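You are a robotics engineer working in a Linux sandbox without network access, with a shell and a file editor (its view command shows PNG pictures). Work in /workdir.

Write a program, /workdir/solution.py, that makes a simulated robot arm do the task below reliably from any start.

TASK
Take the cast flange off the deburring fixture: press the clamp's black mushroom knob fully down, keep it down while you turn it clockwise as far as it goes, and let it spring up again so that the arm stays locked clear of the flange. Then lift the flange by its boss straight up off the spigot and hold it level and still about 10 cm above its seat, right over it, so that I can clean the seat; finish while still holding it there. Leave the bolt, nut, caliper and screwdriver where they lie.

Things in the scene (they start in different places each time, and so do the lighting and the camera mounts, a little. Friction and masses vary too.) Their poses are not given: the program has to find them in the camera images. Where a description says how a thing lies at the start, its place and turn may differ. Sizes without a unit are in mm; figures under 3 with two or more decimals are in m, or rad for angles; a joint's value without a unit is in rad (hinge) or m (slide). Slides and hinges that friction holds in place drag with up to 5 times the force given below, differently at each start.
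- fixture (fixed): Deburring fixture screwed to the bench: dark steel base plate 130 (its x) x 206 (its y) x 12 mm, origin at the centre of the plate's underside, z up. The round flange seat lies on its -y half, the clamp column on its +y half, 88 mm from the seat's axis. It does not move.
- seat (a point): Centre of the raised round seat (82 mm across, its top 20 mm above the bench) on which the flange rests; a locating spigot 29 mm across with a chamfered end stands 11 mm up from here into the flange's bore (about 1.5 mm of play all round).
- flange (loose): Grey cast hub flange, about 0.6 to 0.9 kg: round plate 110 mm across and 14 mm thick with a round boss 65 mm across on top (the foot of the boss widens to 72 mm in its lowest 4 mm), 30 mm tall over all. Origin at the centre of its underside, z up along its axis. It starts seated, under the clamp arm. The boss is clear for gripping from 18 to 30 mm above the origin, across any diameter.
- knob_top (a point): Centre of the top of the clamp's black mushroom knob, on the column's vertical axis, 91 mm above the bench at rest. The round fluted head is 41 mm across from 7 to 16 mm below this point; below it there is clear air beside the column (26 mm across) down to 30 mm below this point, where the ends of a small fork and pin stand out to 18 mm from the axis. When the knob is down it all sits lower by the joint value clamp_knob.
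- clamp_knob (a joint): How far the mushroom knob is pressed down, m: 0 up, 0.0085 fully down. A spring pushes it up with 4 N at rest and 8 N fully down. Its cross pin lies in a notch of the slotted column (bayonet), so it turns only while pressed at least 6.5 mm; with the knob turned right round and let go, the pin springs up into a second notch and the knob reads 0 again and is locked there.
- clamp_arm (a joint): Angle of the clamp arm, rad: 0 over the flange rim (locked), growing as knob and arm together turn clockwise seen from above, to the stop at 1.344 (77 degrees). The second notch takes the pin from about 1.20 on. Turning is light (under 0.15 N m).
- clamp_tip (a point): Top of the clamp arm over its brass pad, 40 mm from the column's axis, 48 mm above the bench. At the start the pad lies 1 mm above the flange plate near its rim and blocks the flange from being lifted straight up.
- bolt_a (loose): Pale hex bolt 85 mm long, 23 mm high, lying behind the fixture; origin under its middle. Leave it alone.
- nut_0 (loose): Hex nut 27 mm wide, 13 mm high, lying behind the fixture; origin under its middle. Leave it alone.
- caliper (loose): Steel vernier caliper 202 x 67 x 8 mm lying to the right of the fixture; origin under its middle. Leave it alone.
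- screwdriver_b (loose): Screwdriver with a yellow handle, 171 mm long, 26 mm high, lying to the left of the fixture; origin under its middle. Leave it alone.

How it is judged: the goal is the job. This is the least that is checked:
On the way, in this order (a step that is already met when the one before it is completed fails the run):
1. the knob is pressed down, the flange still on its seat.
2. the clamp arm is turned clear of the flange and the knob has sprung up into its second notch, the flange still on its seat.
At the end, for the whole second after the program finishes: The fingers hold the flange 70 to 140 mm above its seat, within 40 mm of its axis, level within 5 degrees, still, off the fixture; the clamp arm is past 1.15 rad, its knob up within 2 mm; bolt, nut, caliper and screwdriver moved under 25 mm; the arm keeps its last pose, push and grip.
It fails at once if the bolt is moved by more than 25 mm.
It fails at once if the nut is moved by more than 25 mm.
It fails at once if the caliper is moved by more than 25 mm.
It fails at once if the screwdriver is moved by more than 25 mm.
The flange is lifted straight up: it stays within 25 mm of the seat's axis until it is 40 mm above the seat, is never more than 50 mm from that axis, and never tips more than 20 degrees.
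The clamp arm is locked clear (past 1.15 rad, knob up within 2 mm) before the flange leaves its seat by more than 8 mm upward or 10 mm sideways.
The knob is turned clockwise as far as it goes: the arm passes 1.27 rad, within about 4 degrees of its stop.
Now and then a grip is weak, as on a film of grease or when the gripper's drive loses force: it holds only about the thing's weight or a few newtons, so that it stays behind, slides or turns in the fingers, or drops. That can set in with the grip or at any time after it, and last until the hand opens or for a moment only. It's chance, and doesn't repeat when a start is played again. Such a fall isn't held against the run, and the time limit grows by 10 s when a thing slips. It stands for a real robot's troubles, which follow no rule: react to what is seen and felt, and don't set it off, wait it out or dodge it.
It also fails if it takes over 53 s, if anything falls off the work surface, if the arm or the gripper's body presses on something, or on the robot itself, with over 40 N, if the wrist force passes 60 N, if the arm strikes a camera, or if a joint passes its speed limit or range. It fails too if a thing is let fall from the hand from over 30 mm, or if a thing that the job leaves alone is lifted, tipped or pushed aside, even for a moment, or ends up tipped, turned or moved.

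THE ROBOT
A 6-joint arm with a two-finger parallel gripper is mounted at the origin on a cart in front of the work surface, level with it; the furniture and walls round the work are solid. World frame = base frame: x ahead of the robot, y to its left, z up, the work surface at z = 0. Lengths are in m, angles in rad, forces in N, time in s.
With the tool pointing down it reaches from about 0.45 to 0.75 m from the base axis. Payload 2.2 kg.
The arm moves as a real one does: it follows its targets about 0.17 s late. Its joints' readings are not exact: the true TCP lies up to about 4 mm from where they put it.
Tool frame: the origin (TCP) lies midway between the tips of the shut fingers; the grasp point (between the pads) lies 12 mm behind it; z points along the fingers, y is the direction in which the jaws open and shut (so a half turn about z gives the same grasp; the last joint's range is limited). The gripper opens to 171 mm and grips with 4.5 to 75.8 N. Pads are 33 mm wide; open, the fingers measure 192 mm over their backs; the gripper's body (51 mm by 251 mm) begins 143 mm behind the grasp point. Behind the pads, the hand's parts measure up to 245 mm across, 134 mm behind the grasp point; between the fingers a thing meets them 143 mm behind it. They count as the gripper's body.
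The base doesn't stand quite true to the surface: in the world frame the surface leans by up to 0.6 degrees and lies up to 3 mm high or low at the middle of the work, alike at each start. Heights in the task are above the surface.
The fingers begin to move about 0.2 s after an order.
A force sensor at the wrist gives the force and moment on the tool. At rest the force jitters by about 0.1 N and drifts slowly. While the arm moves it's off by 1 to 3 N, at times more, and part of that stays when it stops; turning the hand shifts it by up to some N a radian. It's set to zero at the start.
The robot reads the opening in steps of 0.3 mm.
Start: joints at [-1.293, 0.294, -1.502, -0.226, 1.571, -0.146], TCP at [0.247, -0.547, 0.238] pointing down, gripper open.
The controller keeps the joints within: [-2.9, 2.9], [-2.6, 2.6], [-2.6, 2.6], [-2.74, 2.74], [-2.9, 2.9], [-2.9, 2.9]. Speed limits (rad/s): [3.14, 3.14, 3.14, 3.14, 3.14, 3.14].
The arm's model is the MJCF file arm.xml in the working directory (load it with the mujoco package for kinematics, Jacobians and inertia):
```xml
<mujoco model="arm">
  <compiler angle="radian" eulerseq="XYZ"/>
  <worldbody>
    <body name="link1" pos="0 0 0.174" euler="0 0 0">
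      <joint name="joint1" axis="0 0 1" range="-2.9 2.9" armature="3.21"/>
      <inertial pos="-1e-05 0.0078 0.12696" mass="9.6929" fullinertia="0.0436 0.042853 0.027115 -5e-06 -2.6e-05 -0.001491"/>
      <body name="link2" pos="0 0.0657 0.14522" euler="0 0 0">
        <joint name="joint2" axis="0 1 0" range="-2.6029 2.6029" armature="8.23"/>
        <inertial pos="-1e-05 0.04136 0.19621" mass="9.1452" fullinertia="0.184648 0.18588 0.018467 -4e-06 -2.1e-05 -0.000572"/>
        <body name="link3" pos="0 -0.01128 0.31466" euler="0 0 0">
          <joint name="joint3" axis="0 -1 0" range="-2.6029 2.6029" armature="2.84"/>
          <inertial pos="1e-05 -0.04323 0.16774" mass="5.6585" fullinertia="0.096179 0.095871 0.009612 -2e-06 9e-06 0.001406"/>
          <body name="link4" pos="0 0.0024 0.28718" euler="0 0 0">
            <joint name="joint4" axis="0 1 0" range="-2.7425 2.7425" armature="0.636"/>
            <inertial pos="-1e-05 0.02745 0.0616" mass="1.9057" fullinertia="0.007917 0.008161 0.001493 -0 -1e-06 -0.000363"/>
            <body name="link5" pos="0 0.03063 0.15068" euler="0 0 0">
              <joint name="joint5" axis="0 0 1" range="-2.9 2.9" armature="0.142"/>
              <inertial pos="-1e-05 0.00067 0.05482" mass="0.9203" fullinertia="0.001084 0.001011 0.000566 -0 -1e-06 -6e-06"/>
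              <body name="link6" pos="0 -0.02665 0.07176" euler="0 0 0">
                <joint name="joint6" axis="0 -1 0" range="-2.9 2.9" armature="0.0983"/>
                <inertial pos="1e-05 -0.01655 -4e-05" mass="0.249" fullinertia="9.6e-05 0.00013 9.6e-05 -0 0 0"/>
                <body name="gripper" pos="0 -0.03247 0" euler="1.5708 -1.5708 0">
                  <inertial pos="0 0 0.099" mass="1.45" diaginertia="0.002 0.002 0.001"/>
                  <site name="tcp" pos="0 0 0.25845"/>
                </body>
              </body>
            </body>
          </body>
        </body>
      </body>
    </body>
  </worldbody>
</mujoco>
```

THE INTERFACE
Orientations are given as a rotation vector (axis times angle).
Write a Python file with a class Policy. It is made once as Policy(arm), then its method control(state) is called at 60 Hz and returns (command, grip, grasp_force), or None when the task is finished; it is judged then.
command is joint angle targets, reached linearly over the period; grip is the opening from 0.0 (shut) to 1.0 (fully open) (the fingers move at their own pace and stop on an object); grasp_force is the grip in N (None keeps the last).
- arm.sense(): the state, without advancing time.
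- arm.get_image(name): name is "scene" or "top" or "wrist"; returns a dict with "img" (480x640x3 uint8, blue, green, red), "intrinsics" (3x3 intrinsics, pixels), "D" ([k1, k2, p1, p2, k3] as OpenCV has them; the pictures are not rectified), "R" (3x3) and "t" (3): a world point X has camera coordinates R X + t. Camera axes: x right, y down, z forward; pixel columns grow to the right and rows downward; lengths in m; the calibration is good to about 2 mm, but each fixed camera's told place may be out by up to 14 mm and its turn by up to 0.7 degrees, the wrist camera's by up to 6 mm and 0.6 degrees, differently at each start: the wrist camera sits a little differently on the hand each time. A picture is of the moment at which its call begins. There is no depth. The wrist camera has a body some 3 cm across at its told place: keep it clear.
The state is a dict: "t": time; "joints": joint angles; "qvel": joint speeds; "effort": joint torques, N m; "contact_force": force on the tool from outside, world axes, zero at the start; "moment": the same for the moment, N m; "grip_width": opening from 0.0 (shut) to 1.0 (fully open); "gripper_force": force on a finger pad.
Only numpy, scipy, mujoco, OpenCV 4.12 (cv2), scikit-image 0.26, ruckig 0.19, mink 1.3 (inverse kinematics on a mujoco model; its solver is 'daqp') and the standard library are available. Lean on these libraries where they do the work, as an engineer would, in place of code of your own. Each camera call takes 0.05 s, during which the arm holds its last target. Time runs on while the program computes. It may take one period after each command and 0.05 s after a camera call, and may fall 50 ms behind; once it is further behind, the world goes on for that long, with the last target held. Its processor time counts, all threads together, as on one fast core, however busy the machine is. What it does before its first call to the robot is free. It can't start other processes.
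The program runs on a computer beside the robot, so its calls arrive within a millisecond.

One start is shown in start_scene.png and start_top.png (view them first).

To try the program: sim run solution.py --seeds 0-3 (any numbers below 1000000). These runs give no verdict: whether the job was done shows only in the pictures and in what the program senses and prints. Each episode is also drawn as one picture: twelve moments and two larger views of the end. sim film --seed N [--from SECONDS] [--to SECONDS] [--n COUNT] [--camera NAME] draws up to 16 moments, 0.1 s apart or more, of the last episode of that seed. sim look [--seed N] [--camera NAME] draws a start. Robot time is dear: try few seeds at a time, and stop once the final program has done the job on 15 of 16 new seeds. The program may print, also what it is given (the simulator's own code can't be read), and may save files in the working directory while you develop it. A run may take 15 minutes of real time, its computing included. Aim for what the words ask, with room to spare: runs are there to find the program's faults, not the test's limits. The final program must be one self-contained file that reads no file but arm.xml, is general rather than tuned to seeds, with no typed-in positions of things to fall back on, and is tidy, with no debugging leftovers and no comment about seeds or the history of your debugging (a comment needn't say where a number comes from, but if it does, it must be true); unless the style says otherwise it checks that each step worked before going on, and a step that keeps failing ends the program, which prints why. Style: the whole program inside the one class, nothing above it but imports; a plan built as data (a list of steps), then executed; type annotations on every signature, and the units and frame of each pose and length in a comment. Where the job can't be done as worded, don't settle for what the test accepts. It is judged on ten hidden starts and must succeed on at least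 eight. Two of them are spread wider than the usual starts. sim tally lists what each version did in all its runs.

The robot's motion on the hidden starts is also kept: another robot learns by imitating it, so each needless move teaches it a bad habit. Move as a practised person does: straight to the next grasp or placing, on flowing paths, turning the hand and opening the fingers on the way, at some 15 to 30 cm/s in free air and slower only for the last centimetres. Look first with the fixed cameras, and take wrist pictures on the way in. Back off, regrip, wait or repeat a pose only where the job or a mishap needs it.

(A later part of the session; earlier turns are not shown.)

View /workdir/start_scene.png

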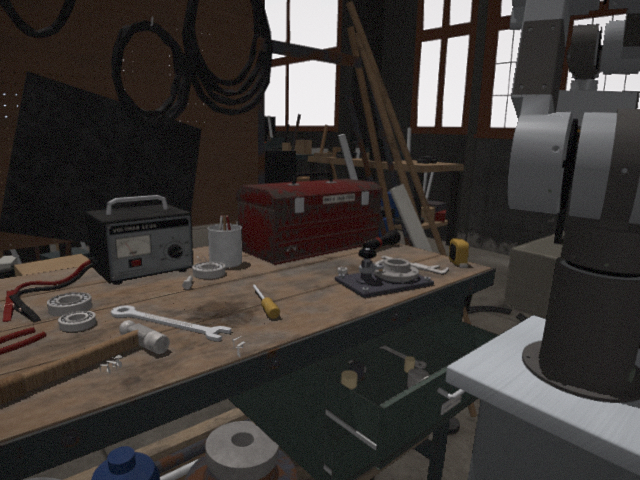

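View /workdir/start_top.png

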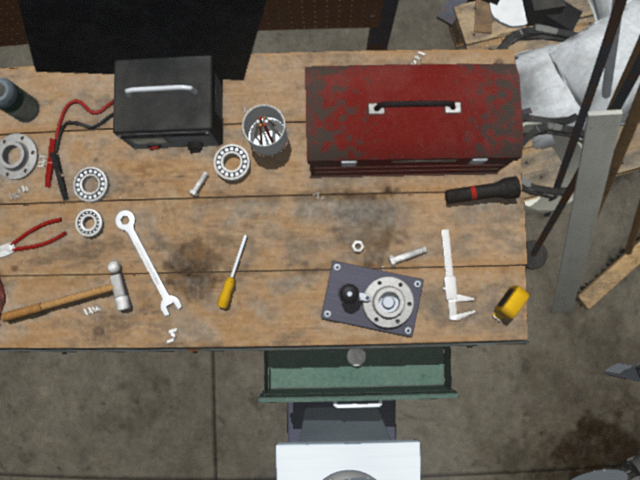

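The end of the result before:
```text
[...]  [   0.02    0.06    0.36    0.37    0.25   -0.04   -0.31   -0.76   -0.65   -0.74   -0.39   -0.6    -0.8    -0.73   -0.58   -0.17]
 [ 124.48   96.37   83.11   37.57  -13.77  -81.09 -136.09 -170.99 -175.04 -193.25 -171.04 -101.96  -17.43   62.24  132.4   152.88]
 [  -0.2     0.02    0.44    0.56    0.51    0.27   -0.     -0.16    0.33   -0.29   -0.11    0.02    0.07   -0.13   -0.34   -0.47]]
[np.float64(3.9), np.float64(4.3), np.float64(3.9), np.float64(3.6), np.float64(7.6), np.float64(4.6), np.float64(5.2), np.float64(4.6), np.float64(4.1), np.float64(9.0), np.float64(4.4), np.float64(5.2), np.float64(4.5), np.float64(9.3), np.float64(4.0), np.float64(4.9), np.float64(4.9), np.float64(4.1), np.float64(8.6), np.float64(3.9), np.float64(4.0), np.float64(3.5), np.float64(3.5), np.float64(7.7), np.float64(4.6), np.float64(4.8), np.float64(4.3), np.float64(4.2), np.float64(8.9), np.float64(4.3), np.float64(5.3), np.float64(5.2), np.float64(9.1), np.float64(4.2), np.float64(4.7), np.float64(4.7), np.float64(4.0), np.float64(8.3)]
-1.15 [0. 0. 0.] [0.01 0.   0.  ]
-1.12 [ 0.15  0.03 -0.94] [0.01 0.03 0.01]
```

```bash
cd /workdir; cat > solution.py <<'E'
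from typing import Any, Callable, Generator, NamedTuple, Optional

import cv2
import mink
import mujoco
import numpy as np
import ruckig
from scipy.ndimage import map_coordinates
from scipy.optimize import least_squares
from scipy.spatial.transform import Rotation


class Policy:
    """Unlock the bayonet clamp of the deburring fixture and hold the flange above its seat.

    Units are m, rad, s and N throughout. Frames:
      world    the robot's base: x ahead, y left, z up.
      tool     origin at the TCP, z along the fingers, y across the jaws.
      fixture  origin under the middle of the base plate, y from seat to column, z up.
      flange   origin at the centre of its underside, z along its axis.
    A pose is (x, y, z, yaw, lean about x, lean about y) in the world frame. A hand pose
    is that of the TCP, the tool pointing straight down when both leans are zero.
    """

    Command = tuple[np.ndarray, float, float]  # joint targets (rad), opening (0..1), grip (N)
    Run = Generator[Command, None, None]

    class Mishap(Exception):
        """A step did not work; the message says why."""

    class Step(NamedTuple):
        name: str
        action: Callable
        remedy: Optional[Callable]  # run after a mishap ...
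        resume: str                 # ... before the plan goes on from this step

    class View(NamedTuple):
        shade: np.ndarray  # log brightness, so that contrasts are alike in light and shadow
        K: np.ndarray      # intrinsics, px
        D: np.ndarray      # distortion (k1, k2, p1, p2, k3)
        R: np.ndarray      # camera point = R @ world point + t
        t: np.ndarray      # m

    DT = 1 / 60  # s, control period
    TRIES = 4    # mishaps of one step that end the program

    # Fixture: points in the fixture frame and sizes, m.
    SEAT = np.array([0.0, -0.034, 0.020])
    KNOB_TOP = np.array([0.0, 0.054, 0.091])
    SCREWS = np.array([[x, y, 0.018] for x in (-0.052, 0.052) for y in (-0.090, 0.090)])
    SCREW_RADIUS, SOCKET_RADIUS, CAP_RADIUS = 0.0065, 0.0032, 0.005
    KNOB_WIDTH, KNOB_STROKE = 0.041, 0.0085
    ARM_HEIGHT, ARM_LENGTH, ARM_RADIUS, ARM_EYE_RADIUS = 0.048, 0.040, 0.0075, 0.004
    ARM_STOP = 1.344  # rad, clockwise from over the flange

    # Flange: sizes and heights in the flange frame, m.
    RIM_RADIUS, RIM_HEIGHT = 0.055, 0.014
    BOSS_WIDTH, BOSS_HEIGHT, BORE_RADIUS = 0.065, 0.030, 0.0225

    # Gripper, m: its stroke, and the corners of a pad in the tool frame with the jaws shut.
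    STROKE = 0.171
    PAD = np.array([[x, y, z] for x in (-0.015, 0.015) for y in (0.0004, 0.0032)
                    for z in (-0.0805, 0.0)])

    # The job.
    WORK_AREA = ((0.25, 0.90), (-0.50, 0.50))  # m, world x and y ranges searched from above
    HOVER = 0.045          # m, TCP above the knob's top where the reach bends downward
    KNOB_GRASP = 0.022     # m, TCP below the knob's top
    BOSS_GRASP = 0.019     # m, TCP above the flange's origin
    LIFT = 0.100           # m, flange above its seat at the end
    KNOB_OPENING, BOSS_OPENING = 0.068, 0.092  # m, between the pads on the way in
    KNOB_GRIP, BOSS_GRIP = 40.0, 65.0          # N
    PRESS = 15.0           # N, holds the knob on its lower stop against the 8 N spring
    STOP_TORQUE = 0.4      # N m, well above the drag of turning
    BUMP = 15.0            # N, a touch where there should be none

    def __init__(self, arm: Any) -> None:
        self.arm = arm
        model = mujoco.MjModel.from_xml_path("arm.xml")
        self.commanded = mink.Configuration(model)
        self.measured = mink.Configuration(model)
        self.tcp_task = mink.FrameTask("tcp", "site", position_cost=1.0, orientation_cost=1.0)
        self.joint_limits = [mink.ConfigurationLimit(model)]
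        self.planner = ruckig.Ruckig(6, self.DT)
        self.motion = ruckig.InputParameter(6)  # hand poses, world
        self.sample = ruckig.OutputParameter(6)
        self.arrived = True
        self.give = np.zeros(3)  # m, world: how far the hand has yielded to contact
        self.opening, self.grip = self.STROKE, self.KNOB_GRIP  # m, N

        self.state: dict = {}
        self.hand = np.zeros(6)    # measured hand pose, world
        self.wrench = np.zeros(6)  # smoothed force (N) and moment (N m), world axes
        self.tare = np.zeros(6)    # the same when the hand was last free

        self.mount = np.zeros(6)    # wrist camera's error: shift (m) and turn (rad), own frame
        self.fixture = np.zeros(6)  # pose, world
        self.flange = np.zeros(6)   # pose, world
        self.arm_angle = 0.0        # rad, the clamp arm as last seen
        self.grasp = np.zeros(6)    # hand pose at the latest grip, world
        self.held = np.zeros(6)     # the flange's pose at that grip, world

        step = self.Step
        self.plan = [
            step("check the wrist camera", self.calibrate_wrist, None, "check the wrist camera"),
            step("find the fixture", self.find_fixture, None, "find the fixture"),
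            step("reach over the knob", self.reach_over_knob, None, "reach over the knob"),
            step("lower round the knob", self.lower_to_knob, self.leave_knob, "lower round the knob"),
            step("grip the knob", self.grip_knob, self.leave_knob, "lower round the knob"),
            step("press the knob", self.press_knob, self.leave_knob, "lower round the knob"),
            step("turn the knob", self.turn_knob, self.leave_knob, "lower round the knob"),
            step("let the knob up", self.release_knob, self.leave_knob, "lower round the knob"),
            step("check the clamp", self.check_clamp, self.leave_knob, "lower round the knob"),
            step("lower round the boss", self.lower_to_boss, self.leave_flange, "lower round the boss"),
            step("grip the boss", self.grip_boss, self.leave_flange, "lower round the boss"),
            step("lift the flange", self.lift_flange, self.leave_flange, "lower round the boss"),
            step("hold the flange", self.hold_flange, self.leave_flange, "lower round the boss"),
        ]
        self.run = self.execute()

    # ------------------------------------------------------------------ running the plan

    def control(self, state: dict) -> Optional[Command]:
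        """Take in the robot's state and carry the plan one period on."""
        self.state = state
        self.measured.update(state["joints"])
        tcp = self.measured.get_transform_frame_to_world("tcp", "site")
        self.hand = self.hand_pose(tcp.translation(), tcp.rotation().as_matrix())
        self.wrench += 0.4 * (np.r_[state["contact_force"], state["moment"]] - self.wrench)
        return next(self.run, None)

    def execute(self) -> Run:
        """Work through the plan, mending mishaps, until it is done or a step keeps failing."""
        self.commanded.update(self.state["joints"])
        self.motion.current_position = self.hand
        self.move(self.hand)
        names = [step.name for step in self.plan]
        mishaps = dict.fromkeys(names, 0)
        index, mending = 0, False
        while index < len(self.plan):
            step = self.plan[index]
            try:
                if mending:
                    yield from (step.remedy or self.tick)()
                    index, mending = names.index(step.resume), False
                else:
                    yield from step.action()
                    index += 1
            except self.Mishap as mishap:
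                mishaps[step.name] += 1
                mending = True
                print(f"{self.state['t']:.1f} s, {step.name}: {mishap}")
                if mishaps[step.name] >= self.TRIES:
                    print(f"Giving up: '{step.name}' failed {self.TRIES} times.")
                    return
        print("Done: the clamp is locked clear and the flange is held above its seat.")

    def require(self, condition: bool, otherwise: str) -> None:
        if not condition:
            raise self.Mishap(otherwise)

    # ------------------------------------------------------------------ steps: looking

    def calibrate_wrist(self) -> Run:
        """Find how the wrist camera really sits on the hand from the outlines of the red pads."""
        picture = self.arm.get_image("wrist")
        blue, green, red = cv2.split(cv2.GaussianBlur(picture["img"], (3, 3), 0.7).astype(np.float32))
        is_red = (red - 2 * green + blue > 0.05 * (red + green + blue)).astype(np.uint8)
        is_red = cv2.morphologyEx(is_red, cv2.MORPH_OPEN, np.ones((3, 3), np.uint8))
        blobs = [blob[:, 0] for blob in cv2.findContours(is_red, cv2.RETR_EXTERNAL, cv2.CHAIN_APPROX_SIMPLE)[0]
                 if cv2.contourArea(blob) > 2000]
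        self.require(len(blobs) >= 2, "the finger pads are not in the wrist picture")
        told = self.as_view(picture)
        pad = self.PAD + [0.0, self.width() / 2, 0.0]
        pads = [self.hand[:3] + (pad * [1, side, 1]) @ self.tool_axes(self.hand).T for side in (-1, 1)]
        directions = self.circle(16)[:, :2].T
        extents = []  # px, how far each pad's outline reaches in each direction
        for corners in pads:
            middle = self.project(told, corners).mean(0)
            blob = min(blobs, key=lambda b: np.linalg.norm(b.mean(0) - middle))
            extents.append((blob @ directions).max(0) + 0.5)
        spread = np.repeat([0.004, 0.006], 3)  # m and rad, likely size of the error

        def misfit(mount: np.ndarray) -> np.ndarray:
            view = self.remounted(told, mount)
            reach = [(self.project(view, corners) @ directions).max(0) for corners in pads]
            return np.r_[np.ravel(reach) - np.ravel(extents), mount / spread]

        fit = least_squares(misfit, np.zeros(6), x_scale=spread, loss="soft_l1", ftol=1e-3)
        self.require(np.median(np.abs(fit.fun)) < 1.5, "the finger pads do not look as they should")
        self.mount = fit.x
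        yield from self.tick()

    def find_fixture(self) -> Run:
        """Place the fixture roughly from the overhead camera."""
        view = self.as_view(self.arm.get_image("top"))
        self.fixture, score = self.search(view, self.fixture_parts(), self.WORK_AREA, 0.002, 0.0,
                                          np.radians(np.arange(-180, 180, 3)))
        self.require(score > 0.35, "nothing in the top picture looks like the fixture")
        yield from self.tick()

    # ------------------------------------------------------------------ steps: the clamp

    def reach_over_knob(self) -> Run:
        """Swing over the knob, correcting the aim from a wrist picture on the way."""
        self.move(self.knob_pose(self.HOVER), speed=0.28)
        yield from self.until(lambda: self.to_go() < 0.035)
        self.see_fixture(self.wrist_view(), search=True)
        self.opening = self.KNOB_OPENING
        self.move(self.knob_pose(self.HOVER), speed=0.2, straight=False)
        yield from self.until(lambda: self.to_go() < 0.03)

    def lower_to_knob(self) -> Run:
        """Come down with the fingers either side of the knob's head, looking once more."""
        self.move(self.knob_pose(-self.KNOB_GRASP), speed=0.12, straight=False)
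        yield from self.until(lambda: self.to_go() < 0.025)
        self.see_fixture(self.wrist_view())
        self.tare = self.wrench.copy()
        self.move(self.knob_pose(-self.KNOB_GRASP), speed=0.08, straight=False)
        yield from self.until(lambda: self.arrived, self.expect_no_touch)

    def grip_knob(self) -> Run:
        yield from self.close_on(self.KNOB_WIDTH, self.KNOB_GRIP)

    def press_knob(self) -> Run:
        """Push the knob through its stroke, then feel for its lower stop."""
        self.move(self.goal() - [0, 0, self.KNOB_STROKE, 0, 0, 0], speed=0.04)
        yield from self.until(lambda: self.arrived, self.comply)
        yield from self.until(lambda: self.load()[2] > self.PRESS - 3, self.keep_pressed, timeout=2.0)
        self.require(self.pressed() > self.KNOB_STROKE - 0.002, "the knob did not go fully down")

    def turn_knob(self) -> Run:
        """Turn clockwise with the knob held down until the stop is felt."""
        free_turn = self.ARM_STOP - self.arm_angle  # rad
        start = self.goal()

        def at_stop() -> bool:
            return self.load()[5] > self.STOP_TORQUE

        self.move(start - [0, 0, 0, free_turn + 0.25, 0, 0], spin=1.4)
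        yield from self.until(lambda: at_stop() or self.pose()[3] < start[3] - free_turn + 0.25,
                              self.keep_pressed)
        self.move(self.goal(), spin=0.3)
        yield from self.until(lambda: at_stop() or self.arrived, self.keep_pressed)
        self.require(at_stop(), "no stop was felt: the knob turns in the fingers")
        self.require(self.grasp[3] - self.hand[3] > free_turn - 0.07, "the knob stuck short of its stop")

    def release_knob(self) -> Run:
        """Ease off the twist, rise with the spring into the second notch and let go."""
        target = self.goal()
        target[2:4] = self.grasp[2] - self.give[2], self.hand[3]
        self.move(target, speed=0.025, straight=False)
        yield from self.until(lambda: self.to_go() < 0.003, self.comply)
        self.opening = self.BOSS_OPENING
        yield from self.until(lambda: self.width() > self.KNOB_WIDTH + 0.008, self.comply, timeout=2.0)

    def check_clamp(self) -> Run:
        """Set off for the flange, and see on the way that the arm is clear and the knob up."""
        self.flange = np.r_[self.to_world(self.fixture, self.SEAT), 0.0, 0.0, 0.0]
        above = self.boss_pose()
        above[2] = self.pose()[2]
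        self.move(above, speed=0.15)
        yield from self.until(lambda: self.to_go() < 0.05)
        view = self.wrist_view()
        knob_down = self.see_fixture(view)
        self.see_arm(view)
        self.require(self.arm_angle > 1.22, f"the clamp arm is only at {self.arm_angle:.2f} rad")
        self.require(knob_down < 0.0035, "the knob has not sprung up")
        yield from self.tick()
        self.see_flange(view)

    def leave_knob(self) -> Run:
        """Let go, and look from just above the knob how far its arm has come."""
        self.move(self.hand, spin=1.4)
        self.opening = self.KNOB_OPENING
        yield from self.until(lambda: self.width() > self.KNOB_OPENING - 0.01, timeout=2.0)
        above = self.knob_pose(0.012)
        above[3] = self.hand[3]
        self.move(above, speed=0.12, straight=False)
        yield from self.settle()
        view = self.wrist_view()
        self.see_fixture(view, search=True)
        self.see_arm(view)
        self.move(self.knob_pose(0.012))
        yield from self.until(lambda: self.arrived)

    # ------------------------------------------------------------------ steps: the flange

    def lower_to_boss(self) -> Run:
        """Curve down until the fingertips are beside the boss, just clear of its foot."""
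        above = self.boss_pose()
        above[2] = self.pose()[2]
        self.move(above, speed=0.15, straight=False)
        yield from self.until(lambda: self.to_go() < 0.02)
        self.tare = self.wrench.copy()
        self.move(self.boss_pose(), speed=0.1, straight=False)
        yield from self.until(lambda: self.arrived, self.expect_no_touch)

    def grip_boss(self) -> Run:
        yield from self.close_on(self.BOSS_WIDTH, self.BOSS_GRIP)
        self.see_flange(self.wrist_view())
        self.held = self.flange.copy()

    def lift_flange(self) -> Run:
        """Draw the flange straight up off the spigot to its place over the seat."""
        def watch() -> None:
            self.expect_boss_in_hand()
            self.require(self.load()[2] > -30, "the flange is caught")

        top = self.to_world(self.fixture, self.SEAT) + [0, 0, self.LIFT + self.BOSS_GRASP]
        self.move(np.r_[self.pose()[:2], top[2], self.pose()[3:]], speed=0.06)
        yield from self.until(lambda: self.pose()[2] > self.grasp[2] + 0.012, watch)
        self.move(np.r_[top, self.pose()[3], 0.0, 0.0], speed=0.16)
        yield from self.until(lambda: self.arrived, watch)

    def hold_flange(self) -> Run:
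        """See, in two pictures, that the flange hangs level and does not creep in the fingers."""
        slides = []  # m, along the fingers
        for _ in range(2):
            yield from self.wait(0.3, self.expect_boss_in_hand)
            carried = self.carried_pose()
            self.flange = carried
            self.see_flange(self.wrist_view())
            slides.append(carried[2] - self.flange[2])
            self.require(slides[-1] < 0.004, "the flange has slid down in the fingers")
            self.require(np.hypot(*self.flange[4:]) < np.radians(3.5), "the flange hangs askew")
        self.require(slides[1] - slides[0] < 0.0006, "the flange creeps in the fingers")

    def leave_flange(self) -> Run:
        """Set the flange down if it is still in the hand, open, and find where it lies."""
        if self.holding(self.BOSS_WIDTH):
            self.move(self.grasp + [0, 0, 0.015, 0, 0, 0], speed=0.15)
            yield from self.until(lambda: self.to_go() < 0.01 or self.pose()[2] < self.grasp[2] + 0.015
                                  or not self.holding(self.BOSS_WIDTH))
            self.move(self.grasp, speed=0.02, straight=False)
            yield from self.until(lambda: self.arrived or self.load()[2] > 5
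                                  or not self.holding(self.BOSS_WIDTH), self.comply)
        self.move(self.hand if self.holding(self.BOSS_WIDTH) else self.pose())
        self.opening = self.BOSS_OPENING
        yield from self.until(lambda: self.width() > self.BOSS_OPENING - 0.01, timeout=2.0)
        seat = self.to_world(self.fixture, self.SEAT)
        self.move(np.r_[seat + [0, 0, self.BOSS_HEIGHT + 0.025], self.pose()[3], 0.0, 0.0], speed=0.15)
        yield from self.settle()
        self.flange = np.r_[seat, 0.0, 0.0, 0.0]
        self.see_flange(self.wrist_view(), search=True)

    # ------------------------------------------------------------------ grasps

    def knob_pose(self, height: float) -> np.ndarray:
        """Hand pose (world) `height` m over the knob's top, set to end its turn square to the flange."""
        top = self.to_world(self.fixture, self.KNOB_TOP)
        yaw = self.square_yaw() + self.ARM_STOP - self.arm_angle
        return np.r_[top + [0, 0, height], yaw, 0.0, 0.0]

    def boss_pose(self) -> np.ndarray:
        """Hand pose (world) for gripping the boss; the hand leans only with a flange that lies askew."""
        lean = self.flange[4:] if np.hypot(*self.flange[4:]) > np.radians(3) else np.zeros(2)
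        return np.r_[self.to_world(self.flange, np.array([0, 0, self.BOSS_GRASP])), self.square_yaw(), lean]

    def square_yaw(self) -> float:
        """Hand yaw (rad, world) with the jaws across the fixture, in easy range of the last joint."""
        easy = np.arctan2(self.fixture[1], self.fixture[0]) - 1.0
        return easy + (self.fixture[3] - easy) % np.pi - np.pi / 2

    def carried_pose(self) -> np.ndarray:
        """Where the flange is (pose, world) if it has not moved in the hand since the grip."""
        turn = self.tool_axes(self.hand) @ self.tool_axes(self.grasp).T
        lean = self.held[4:] + self.hand[4:] - self.grasp[4:]
        return np.r_[self.hand[:3] + turn @ (self.held[:3] - self.grasp[:3]), 0.0, lean]

    def close_on(self, size: float, force: float) -> Run:
        """Grip a thing `size` m across with `force` N, taring the wrist sensor just before the touch."""
        def watch() -> None:
            if self.width() > size + 0.006:
                self.tare = self.wrench.copy()
            else:
                self.comply()

        self.opening, self.grip = 0.0, force
        yield from self.until(lambda: self.state["gripper_force"] > 0.6 * force
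                              or self.width() < size - 0.006, watch, timeout=1.5)
        yield from self.wait(0.05, watch)
        self.require(self.holding(size), f"the fingers closed to {self.width() * 1000:.0f} mm")
        self.grasp = self.hand.copy()

    # ------------------------------------------------------------------ feeling

    def width(self) -> float:
        """Gap between the pads, m."""
        return self.state["grip_width"] * self.STROKE

    def holding(self, size: float) -> bool:
        """Whether the fingers are stopped by a thing `size` m across."""
        return self.opening < size and abs(self.width() - size) < 0.004

    def load(self) -> np.ndarray:
        """Force (N) and moment (N m) of contact on the tool, world axes."""
        return self.wrench - self.tare

    def pressed(self) -> float:
        """How far the hand has gone down since the grip, m."""
        return self.grasp[2] - self.hand[2]

    def comply(self) -> None:
        """Yield sideways to forces beyond what the sensor's bias could explain."""
        force = self.load()[:2]
        excess = force - np.clip(force, -6.0, 6.0)
        self.give[:2] += np.clip(0.0003 * excess, -0.01, 0.01) * self.DT

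    def keep_pressed(self) -> None:
        """Hold the pressing force on the knob."""
        self.comply()
        self.give[2] += np.clip(0.0003 * (self.load()[2] - self.PRESS), -0.005, 0.01) * self.DT
        self.require(self.pressed() < self.KNOB_STROKE + 0.005, "the fingers slide down the knob")

    def expect_no_touch(self) -> None:
        self.require(np.linalg.norm(self.load()[:3]) < self.BUMP, "the fingers ran into something")

    def expect_boss_in_hand(self) -> None:
        self.require(self.holding(self.BOSS_WIDTH), "the flange slipped out of the fingers")

    # ------------------------------------------------------------------ moving

    def move(self, target: np.ndarray, speed: float = 0.15, spin: float = 1.4, straight: bool = True) -> None:
        """Steer the hand, from however it moves now, to the pose `target` (world).

        `speed` is in m/s and `spin` in rad/s. Unless `straight`, each coordinate gets
        there as soon as it can, which rounds the corner between two moves.
        """
        self.motion.current_position = self.pose()
        self.give = np.zeros(3)
        self.motion.target_position = target
        self.motion.max_velocity = [speed] * 3 + [spin, 0.5, 0.5]
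        self.motion.max_acceleration = [0.6] * 3 + [5.0, 2.0, 2.0]
        self.motion.max_jerk = [5.0] * 3 + [50.0, 20.0, 20.0]
        self.motion.synchronization = ruckig.Synchronization.Phase if straight else ruckig.Synchronization.No
        self.arrived = False

    def pose(self) -> np.ndarray:
        """The hand pose being commanded, world."""
        return np.array(self.motion.current_position) + np.r_[self.give, 0, 0, 0]

    def goal(self) -> np.ndarray:
        """The hand pose being steered to, world."""
        return np.array(self.motion.target_position) + np.r_[self.give, 0, 0, 0]

    def to_go(self) -> float:
        """Distance left in the present move, m."""
        return float(np.linalg.norm((self.goal() - self.pose())[:3]))

    def tick(self) -> Run:
        """Command one period of the present move."""
        self.arrived = self.planner.update(self.motion, self.sample) == ruckig.Result.Finished
        self.sample.pass_to_input(self.motion)
        pose = self.pose()
        self.tcp_task.set_target(mink.SE3.from_rotation_and_translation(
            mink.SO3.from_matrix(self.tool_axes(pose)), pose[:3]))
        for _ in range(2):
            rate = mink.solve_ik(self.commanded, [self.tcp_task], self.DT, "daqp", 1e-6, limits=self.joint_limits)
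            self.commanded.integrate_inplace(rate, self.DT)
        yield self.commanded.q, self.opening / self.STROKE, self.grip

    def until(self, done: Callable[[], bool], watch: Optional[Callable[[], None]] = None,
              timeout: float = 8.0) -> Run:
        """Carry on until `done`, calling `watch` each period, for at most `timeout` s."""
        deadline = self.state["t"] + timeout
        while not done():
            self.require(self.state["t"] < deadline, "it took too long")
            if watch:
                watch()
            yield from self.tick()

    def wait(self, duration: float, watch: Optional[Callable[[], None]] = None) -> Run:
        end = self.state["t"] + duration
        yield from self.until(lambda: self.state["t"] >= end, watch)

    def settle(self) -> Run:
        """Finish the present move and let the arm catch up with it."""
        yield from self.until(lambda: self.arrived and np.linalg.norm((self.hand - self.pose())[:3]) < 0.002)

    # ------------------------------------------------------------------ poses

    @staticmethod
    def axes(pose: np.ndarray) -> np.ndarray:
        """Rotation matrix of a pose: its yaw, then its lean."""
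        return cv2.Rodrigues(np.array([pose[4], pose[5], 0.0]))[0] @ cv2.Rodrigues(np.array([0.0, 0.0, pose[3]]))[0]

    def tool_axes(self, hand: np.ndarray) -> np.ndarray:
        """The tool's axes in the world at a hand pose."""
        return self.axes(hand) * [1, -1, -1]

    @staticmethod
    def hand_pose(tcp: np.ndarray, tool_axes: np.ndarray) -> np.ndarray:
        """Hand pose (world) from the TCP (m, world) and the tool's axes."""
        yaw, lean_y, lean_x = Rotation.from_matrix(tool_axes * [1, -1, -1]).as_euler("zyx")
        return np.r_[tcp, yaw, lean_x, lean_y]

    def to_world(self, pose: np.ndarray, points: np.ndarray) -> np.ndarray:
        """World points (m) from points (m) in the frame of a thing at `pose`."""
        return pose[:3] + points @ self.axes(pose).T

    # ------------------------------------------------------------------ seeing: the things

    def fixture_parts(self) -> list[tuple]:
        """The fixture's round marks: centres (m, fixture frame), ring radii (m), ring brightnesses."""
        return [(self.SCREWS, (self.SOCKET_RADIUS, self.SCREW_RADIUS, 0.011), (0.3, 1.0, 0.3)),
                (self.KNOB_TOP[None], (self.CAP_RADIUS, 0.018), (1.0, 0.0)),
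                self.flange_part(self.SEAT)]

    def flange_part(self, origin: np.ndarray) -> tuple:
        """The flange at `origin` (m) as a round mark, bright on the dark plate."""
        return (origin[None] + [0, 0, self.RIM_HEIGHT], (0.047, self.RIM_RADIUS, 0.063), (np.nan, 1.0, 0.0))

    def see_fixture(self, view: View, search: bool = False) -> float:
        """Update the fixture's pose from a wrist picture; returns how far down the knob is, m."""
        pose = self.fixture
        if search:
            area = tuple((c - 0.16, c + 0.16) for c in pose[:2])
            pose, _ = self.search(view, self.fixture_parts(), area, 0.001, pose[2],
                                  pose[3] + np.radians(np.arange(-6, 7, 1.5)))
        rings = [self.ring(screw, radius, 12, bright) for screw in self.SCREWS
                 for radius, bright in ((self.SCREW_RADIUS, True), (self.SOCKET_RADIUS, False))]
        plate = np.concatenate(rings, axis=1)
        cap = self.ring(self.KNOB_TOP, self.CAP_RADIUS, 24, True)

        def outline(x: np.ndarray) -> np.ndarray:
            return self.to_world(x, np.concatenate([plate, cap - [0, 0, x[6]]], axis=1))

        spread = np.array([0.01, 0.01, 0.01, 0.05, 0.003, 0.003, 0.0003 if search else 0.004])
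        fit, agree = self.fit(view, outline, np.r_[pose[:4], 0.0, 0.0, 0.0], spread)
        self.require(agree[-24:].mean() > 0.5 and agree[:-24].mean() > 0.3,
                     "the fixture is not clear in the wrist picture")
        self.fixture = fit[:6]
        return fit[6]

    def see_arm(self, view: View) -> None:
        """Update the clamp arm's angle: the one at which its outline best lies on edges."""
        tip = np.array([0.0, -self.ARM_LENGTH, self.ARM_HEIGHT])  # m, from the column's foot
        end = self.ring(tip, self.ARM_RADIUS, 24, True)[:, 12:]
        sides = np.array([[[side * (self.ARM_RADIUS + out), -along, self.ARM_HEIGHT]
                           for side in (-1, 1) for along in np.linspace(0.026, self.ARM_LENGTH, 8)]
                          for out in (0.0, 0.001)])
        shape = np.concatenate([end, sides, self.ring(tip, self.ARM_EYE_RADIUS, 16, False)], axis=1)
        angles = np.arange(-0.1, self.ARM_STOP + 0.15, 0.015)
        turned = np.stack([shape @ self.axes([0, 0, 0, -angle, 0, 0]).T for angle in angles], axis=1)
        outline = self.to_world(self.fixture, turned.reshape(2, -1, 3) + self.KNOB_TOP * [1, 1, 0])
        contrast = self.contrast(view, *self.edge_pixels(view, outline), np.array([-1.0, 0.0, 1.0])).max(1)
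        score = np.clip(contrast, 0.0, 0.25).reshape(len(angles), -1).mean(1)
        self.arm_angle = float(np.clip(angles[score.argmax()], 0.0, self.ARM_STOP))

    def see_flange(self, view: View, search: bool = False) -> None:
        """Update the flange's pose from its rim and bore in a wrist picture."""
        pose = self.flange
        if search:
            area = tuple((c - 0.12, c + 0.12) for c in pose[:2])
            pose, _ = self.search(view, [self.flange_part(np.zeros(3))], area, 0.001, pose[2], np.zeros(1))
        rim = self.ring(np.array([0, 0, self.RIM_HEIGHT]), self.RIM_RADIUS, 90, True)
        bore = self.ring(np.array([0, 0, self.BOSS_HEIGHT]), self.BORE_RADIUS, 45, False)
        shape = np.concatenate([rim, bore], axis=1)
        spread = np.array([0.01, 0.01, 0.01, 1e-4, 0.05, 0.05])
        fit, agree = self.fit(view, lambda x: self.to_world(x, shape), pose, spread)
        self.require(agree.mean() > 0.35, "the flange is not where it should be in the wrist picture")
        self.flange = fit

    # ------------------------------------------------------------------ seeing: the means

    def as_view(self, picture: dict) -> View:
        shade = np.log(cv2.cvtColor(picture["img"], cv2.COLOR_BGR2GRAY).astype(np.float32) + 20)
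        return self.View(shade, *(np.asarray(picture[key], float) for key in ("intrinsics", "D", "R", "t")))

    def remounted(self, view: View, mount: np.ndarray) -> View:
        """The view with its camera shifted (m) and turned (rad) by `mount` in its own frame."""
        turn = cv2.Rodrigues(mount[3:])[0].T
        return view._replace(R=turn @ view.R, t=turn @ (view.t - mount[:3]))

    def wrist_view(self) -> View:
        return self.remounted(self.as_view(self.arm.get_image("wrist")), self.mount)

    @staticmethod
    def project(view: View, points: np.ndarray) -> np.ndarray:
        """Pixels of world points (m)."""
        return cv2.projectPoints(points @ view.R.T + view.t, np.zeros(3), np.zeros(3), view.K, view.D)[0][:, 0]

    @staticmethod
    def circle(count: int) -> np.ndarray:
        """Level unit vectors spaced evenly round a circle."""
        angle = np.linspace(0, 2 * np.pi, count, endpoint=False)
        return np.c_[np.cos(angle), np.sin(angle), np.zeros(count)]

    def ring(self, centre: np.ndarray, radius: float, count: int, bright_inside: bool) -> np.ndarray:
        """Outline of a level circle: its points, and the same 1 mm to the dark side (m, frame of `centre`)."""
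        dark = radius + (0.001 if bright_inside else -0.001)
        return centre + np.array([radius, dark])[:, None, None] * self.circle(count)

    def search(self, view: View, parts: list[tuple], area: tuple, cell: float, height: float,
               yaws: np.ndarray) -> tuple[np.ndarray, float]:
        """Best pose (world) and mean correlation of a level thing made of round marks.

        Its origin is sought at `height` (m, world z) over `area` (m, world x and y ranges)
        on a grid of `cell` m, and at each of `yaws` (rad).
        """
        corner = np.array([area[0][0], area[1][0]])
        size = tuple(int((high - low) / cell) for low, high in area)
        matches = []
        for centres, radii, levels in parts:
            plane = np.c_[view.R[:, :2] * cell, view.R @ np.r_[corner, height + centres[0, 2]] + view.t]
            maps = cv2.initUndistortRectifyMap(view.K, view.D, np.linalg.inv(plane), np.eye(3), size, cv2.CV_32FC1)
            flat = cv2.remap(view.shade, *maps, cv2.INTER_LINEAR, borderMode=cv2.BORDER_REPLICATE)
            flat -= flat.mean()
            span = np.arange(-int(radii[-1] / cell), int(radii[-1] / cell) + 1) * cell
            mark = np.r_[levels, np.nan][np.searchsorted(radii, np.hypot(*np.meshgrid(span, span)))]
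            window = np.float32(np.isfinite(mark) / np.isfinite(mark).sum())
            kernel = np.float32(np.nan_to_num((mark - np.nanmean(mark)) / np.nanstd(mark)) * window)
            variance = cv2.filter2D(flat * flat, -1, window) - cv2.filter2D(flat, -1, window) ** 2
            match = cv2.filter2D(flat, -1, kernel) / np.sqrt(np.maximum(variance, 0) + 0.01)
            match = cv2.GaussianBlur(cv2.dilate(match, np.ones((3, 3), np.uint8)), (3, 3), 0)
            margin = int(np.hypot(*centres[:, :2].T).max() / cell) + 1
            matches += [(centre, np.pad(match, margin), margin) for centre in centres]
        best, best_pose = -np.inf, np.zeros(6)
        for yaw in yaws:
            total = np.zeros(size[::-1], np.float32)
            turn = self.axes([0, 0, 0, yaw, 0, 0])
            for centre, match, margin in matches:
                column, row = np.rint((turn @ centre)[:2] / cell).astype(int) + margin
                total += match[row:row + size[1], column:column + size[0]]
            _, score, _, place = cv2.minMaxLoc(total)
            if score > best:
                best, best_pose = score, np.r_[corner + np.array(place) * cell, height, yaw, 0.0, 0.0]
        return best_pose, best / len(matches)

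    def edge_pixels(self, view: View, outline: np.ndarray) -> tuple[np.ndarray, np.ndarray]:
        """Pixels of an outline (m, world) and unit vectors from them toward its dark side."""
        pixels, dark = self.project(view, outline.reshape(-1, 3)).reshape(2, -1, 2)
        return pixels, (dark - pixels) / np.linalg.norm(dark - pixels, axis=1, keepdims=True)

    @staticmethod
    def contrast(view: View, pixels: np.ndarray, normals: np.ndarray, offsets: np.ndarray) -> np.ndarray:
        """Fall in log brightness along each normal at each of `offsets` (px) from its pixel."""
        at = pixels[:, None] + normals[:, None] * offsets[:, None]
        before, after = (map_coordinates(view.shade, (at + side * normals[:, None]).T[::-1], order=1,
                                         mode="nearest").T for side in (-1, 1))
        return before - after

    def fit(self, view: View, outline: Callable[[np.ndarray], np.ndarray], guess: np.ndarray,
            spread: np.ndarray) -> tuple[np.ndarray, np.ndarray]:
        """Draw `outline(x)` (m, world) onto the picture's edges, with x near `guess` give or take `spread`.

        Returns x, and for each point of the outline whether it lies on an edge.
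        """
        x = np.array(guess, float)
        for reach in (7.0, 4.0, 2.5, 2.0):  # px
            pixels, normals = self.edge_pixels(view, outline(x))
            offsets = np.arange(-reach, reach + 0.1, 0.25)
            contrast = self.contrast(view, pixels, normals, offsets)
            found = contrast.max(1) > 0.1
            gaps = offsets[contrast.argmax(1)]
            slopes = np.array([((self.project(view, outline(x + nudge)[0]) - pixels) * normals).sum(1)
                               for nudge in np.diag(spread / 100)]).T * 100
            design = np.r_[slopes[found], np.eye(len(x)) * 0.5]
            wanted = np.r_[gaps[found], (guess - x) / spread * 0.5]
            step = least_squares(lambda s: design @ s - wanted, np.zeros(len(x)), lambda s: design.copy(),
                                 loss="soft_l1" if reach > 5 else "cauchy", f_scale=reach / 4, ftol=1e-3).x
            x += step * spread
        return x, found & (np.abs(gaps - slopes @ step) < 1.0)
E
cat > off.py <<'E'
import pickle,glob,cv2,numpy as np,time
cv2.setNumThreads(1)
from solution import Policy
np.set_printoptions(precision=1,suppress=True,linewidth=170)
class A:
    def get_image(s,n): return s.c
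def draw(P,v,img,ol,col):
    px=P.project(v,ol[0].reshape(-1,3))
    for u in px: cv2.circle(img,tuple(((u+.5)*2*16).astype(int)),12,col,-1,cv2.LINE_AA,4)
def setst(P,st):
    P.run=iter(());P.control(st)
if __name__=='__main__':
  ims=[]
  for f in sorted(glob.glob('d/p1_*')):
    log,pics=pickle.load(open(f,'rb'));a=A();P=Policy(a)
    w=[p for p in pics if p['name']=='wrist']
    of=P.fit
    def fit(v,o,g,s):
        x,ag=of(v,o,g,s);draw(P,v,P.im,o(x),(0,255,0));print('   agree %.2f'%ag.mean(),end='');return x,ag
    P.fit=fit
    os_=P.search
    def se(*a):
        r=os_(*a);print('search',r[0]*1e3,round(r[1],2));return r
    P.search=se
    setst(P,w[0]['st']);P.commanded.update(w[0]['st']['joints']);P.motion.current_position=P.hand;P.move(P.hand)
    a.c=w[0];t=time.process_time();next(P.calibrate_wrist());print(P.mount*1e3,time.process_time()-t)
    a.c=pics[0];t=time.process_time();next(P.find_fixture());print(time.process_time()-t);f0=P.fixture.copy()
    for k in (4,5,6,7,8,9,10):
        a.c=w[k];P.fixture=f0;v=P.wrist_view();P.im=cv2.resize(w[k]['img'],None,fx=2,fy=2,interpolation=cv2.INTER_CUBIC)
        try:
            t=time.process_time();P.see_fixture(v,True);t1=time.process_time();print(k,P.fixture*1e3,P.to_world(P.fixture,P.KNOB_TOP)*1e3,round(t1-t,3))
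            d=P.see_fixture(v);t=time.process_time();P.see_arm(v);t1=time.process_time();print(' down %.1f arm %.2f'%(d*1e3,P.arm_angle),round(t1-t,3))
            P.flange=np.r_[P.to_world(P.fixture,P.SEAT),0,0,0];s=P.flange.copy();P.see_flange(v,True);print(' flange',(P.flange-s)*1e3)
        except P.Mishap as e: print(k,e)
        if k in(8,10): ims.append(P.im[100:900,350:1250])
  cv2.imwrite('m.png',np.vstack([np.hstack(ims[:2]),np.hstack(ims[2:])]))
E
OMP_NUM_THREADS=1 python off.py
```

View /workdir/m.png

```text
[ 3.9 -2.7  2.1  3.3  1.7  2.3] 0.019711527999999978
search [478.   20.    0.  523.6   0.    0. ] 0.7
0.11902538600000001
search [492.    1.    0.  523.6   0.    0. ] 0.66
   agree 0.824 [492.2   2.   -2.2 532.2   1.4  -0.7] [464.8  48.4  88.9] 0.074
   agree 0.82 down 0.1 arm 0.00 0.006
search [509.4 -28.4  17.9   0.    0.    0. ] 0.66
   agree 0.73 flange [ -0.2  -0.2  -3.4  -0.  -31.9  32.7]
search [491.    4.    0.  523.6   0.    0. ] 0.68
   agree 0.785 [490.5   3.6  -3.4 532.1   3.7   1.2] [463.2  49.8  87.8] 0.071
   agree 0.82 down 0.2 arm 0.00 0.005
search [508.7 -25.7  16.4   0.    0.    0. ] 0.67
   agree 0.81 flange [  0.    0.2  -4.7   0.   51.  -26.3]
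search [490.    5.    0.  523.6   0.    0. ] 0.62
   agree 0.726 [489.7   4.   -4.2 532.1   2.5   1. ] [462.4  50.3  87. ] 0.074
   agree 0.77 down 0.2 arm 0.00 0.006
search [508.  -25.4  15.9   0.    0.    0. ] 0.66
   agree 0.73 flange [-0.1 -0.1 -3.9  0.  54.3 -1.9]
search [490.    5.    0.  523.6   0.    0. ] 0.62
   agree 0.797 [489.7   4.   -4.2 531.7   3.3   0.9] [462.4  50.2  87. ] 0.072
   agree 0.82 down 0.0 arm 0.00 0.006
search [507.9 -25.4  15.7   0.    0.    0. ] 0.66
   agree 0.71 flange [ 0.1  0.  -3.6  0.  48.  -3.4]
search [490.    4.    0.  523.6   0.    0. ] 0.62
   agree 0.798 [489.3   3.6  -4.  531.8   3.4   1.1] [462.   49.9  87.2] 0.071
   agree 0.78 down 0.2 arm 0.00 0.006
search [506.5 -24.8  15.9   0.    0.    0. ] 0.62
   agree 0.67 flange [-0.  -0.  -4.6  0.  20.5 -5.4]
search [489.    3.    0.  523.6   0.    0. ] 0.49
   agree 0.629 [489.2   3.8  -4.2 532.4   3.    1.7] [461.9  50.   87. ] 0.072
   agree 0.61 down -0.0 arm 0.00 0.006
search [506.5 -26.6  15.7   0.    0.    0. ] 0.49
   agree 0.64 flange [-0.1  0.1 -5.6 -0.  59.1 28.2]
search [490.    2.    0.  523.6   0.    0. ] 0.59
   agree 0.7810 [490.2   3.4  -3.6 531.7   4.2   0.1] [462.8  49.6  87.6] 0.076
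   agree 0.77 down 0.5 arm 0.00 0.006
search [507.4 -27.9  16.5   0.    0.    0. ] 0.6
   agree 0.73 flange [ 0.1  0.4 -6.6 -0.   3.6  8.3]
[-0.5 -5.2  0.2 -1.4 -3.1 -6.9] 0.011693804999999946
search [ 566.   -34.     0.  -471.2    0.     0. ] 0.67
0.11228107300000012
search [ 560.   -37.     0.  -497.4    0.     0. ] 0.67
   agree 0.664 [ 560.4  -35.9   -2.4 -497.4    8.3   -1.5] [586.   10.8  89. ] 0.068
   agree 0.62 down 1.7 arm 0.00 0.006
search [544.7 -66.7  16.6   0.    0.    0. ] 0.48
   agree 0.67 flange [ -1.1  -2.8   2.   -0.  -33.2  24.6]
search [ 560.   -35.     0.  -497.4    0.     0. ] 0.58
   agree 0.635 [ 558.9  -34.9   -4.4 -494.5   -0.1    2. ] [584.7  12.7  86.5] 0.072
   agree 0.63 down 0.4 arm 0.00 0.006
search [543.8 -63.8  15.7   0.    0.    0. ] 0.58
   agree 0.80 flange [  0.8   0.3  -2.6   0.  -14.9 -51. ]
search [ 559.   -35.     0.  -497.4    0.     0. ] 0.65
   agree 0.716 [ 558.1  -34.7   -5.2 -496.     3.4    1.6] [583.9  12.5  85.9] 0.072
   agree 0.74 down 0.4 arm 0.00 0.006
search [543.  -63.7  14.8   0.    0.    0. ] 0.58
   agree 0.70 flange [  0.6   0.4  -2.4  -0.    4.5 -29. ]
search [ 559.   -35.     0.  -497.4    0.     0. ] 0.64
   agree 0.777 [ 558.1  -34.8   -4.9 -496.7    4.5    0.7] [583.9  12.3  86.3] 0.071
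   agree 0.77 down 0.1 arm 0.00 0.006
search [542.9 -63.7  14.9   0.    0.    0. ] 0.57
   agree 0.72 flange [  0.8   0.5  -2.1  -0.    3.8 -34.1]
search [ 559.   -35.     0.  -497.4    0.     0. ] 0.6
   agree 0.688 [ 557.6  -35.1   -5.1 -496.4    5.     1.6] [583.5  12.   86.1] 0.07
   agree 0.68 down -0.0 arm 0.00 0.006
search [542.4 -64.   14.8   0.    0.    0. ] 0.48
   agree 0.61 flange [  1.2   0.7  -1.3  -0.   18.6 -32. ]
search [ 558.   -35.     0.  -497.4    0.     0. ] 0.42
   agree 0.559 [ 557.9  -34.7   -5.4 -496.2    4.6    0. ] [583.6  12.3  85.8] 0.067
   agree 0.53 down 0.7 arm 0.00 0.005
search [541.7 -63.7  14.5   0.    0.    0. ] 0.51
   agree 0.76 flange [ -0.    0.   -5.2   0.   25.  -38.6]
search [ 558.   -37.     0.  -497.4    0.     0. ] 0.67
   agree 0.7510 [ 558.6  -35.4   -4.2 -495.9    4.3   -0.2] [584.3  11.7  87. ] 0.062
   agree 0.78 down 0.4 arm 0.00 0.005
search [542.4 -65.4  16.    0.    0.    0. ] 0.64
   agree 0.79 flange [  0.1   0.   -4.8   0.  -31.5 -15.3]
```

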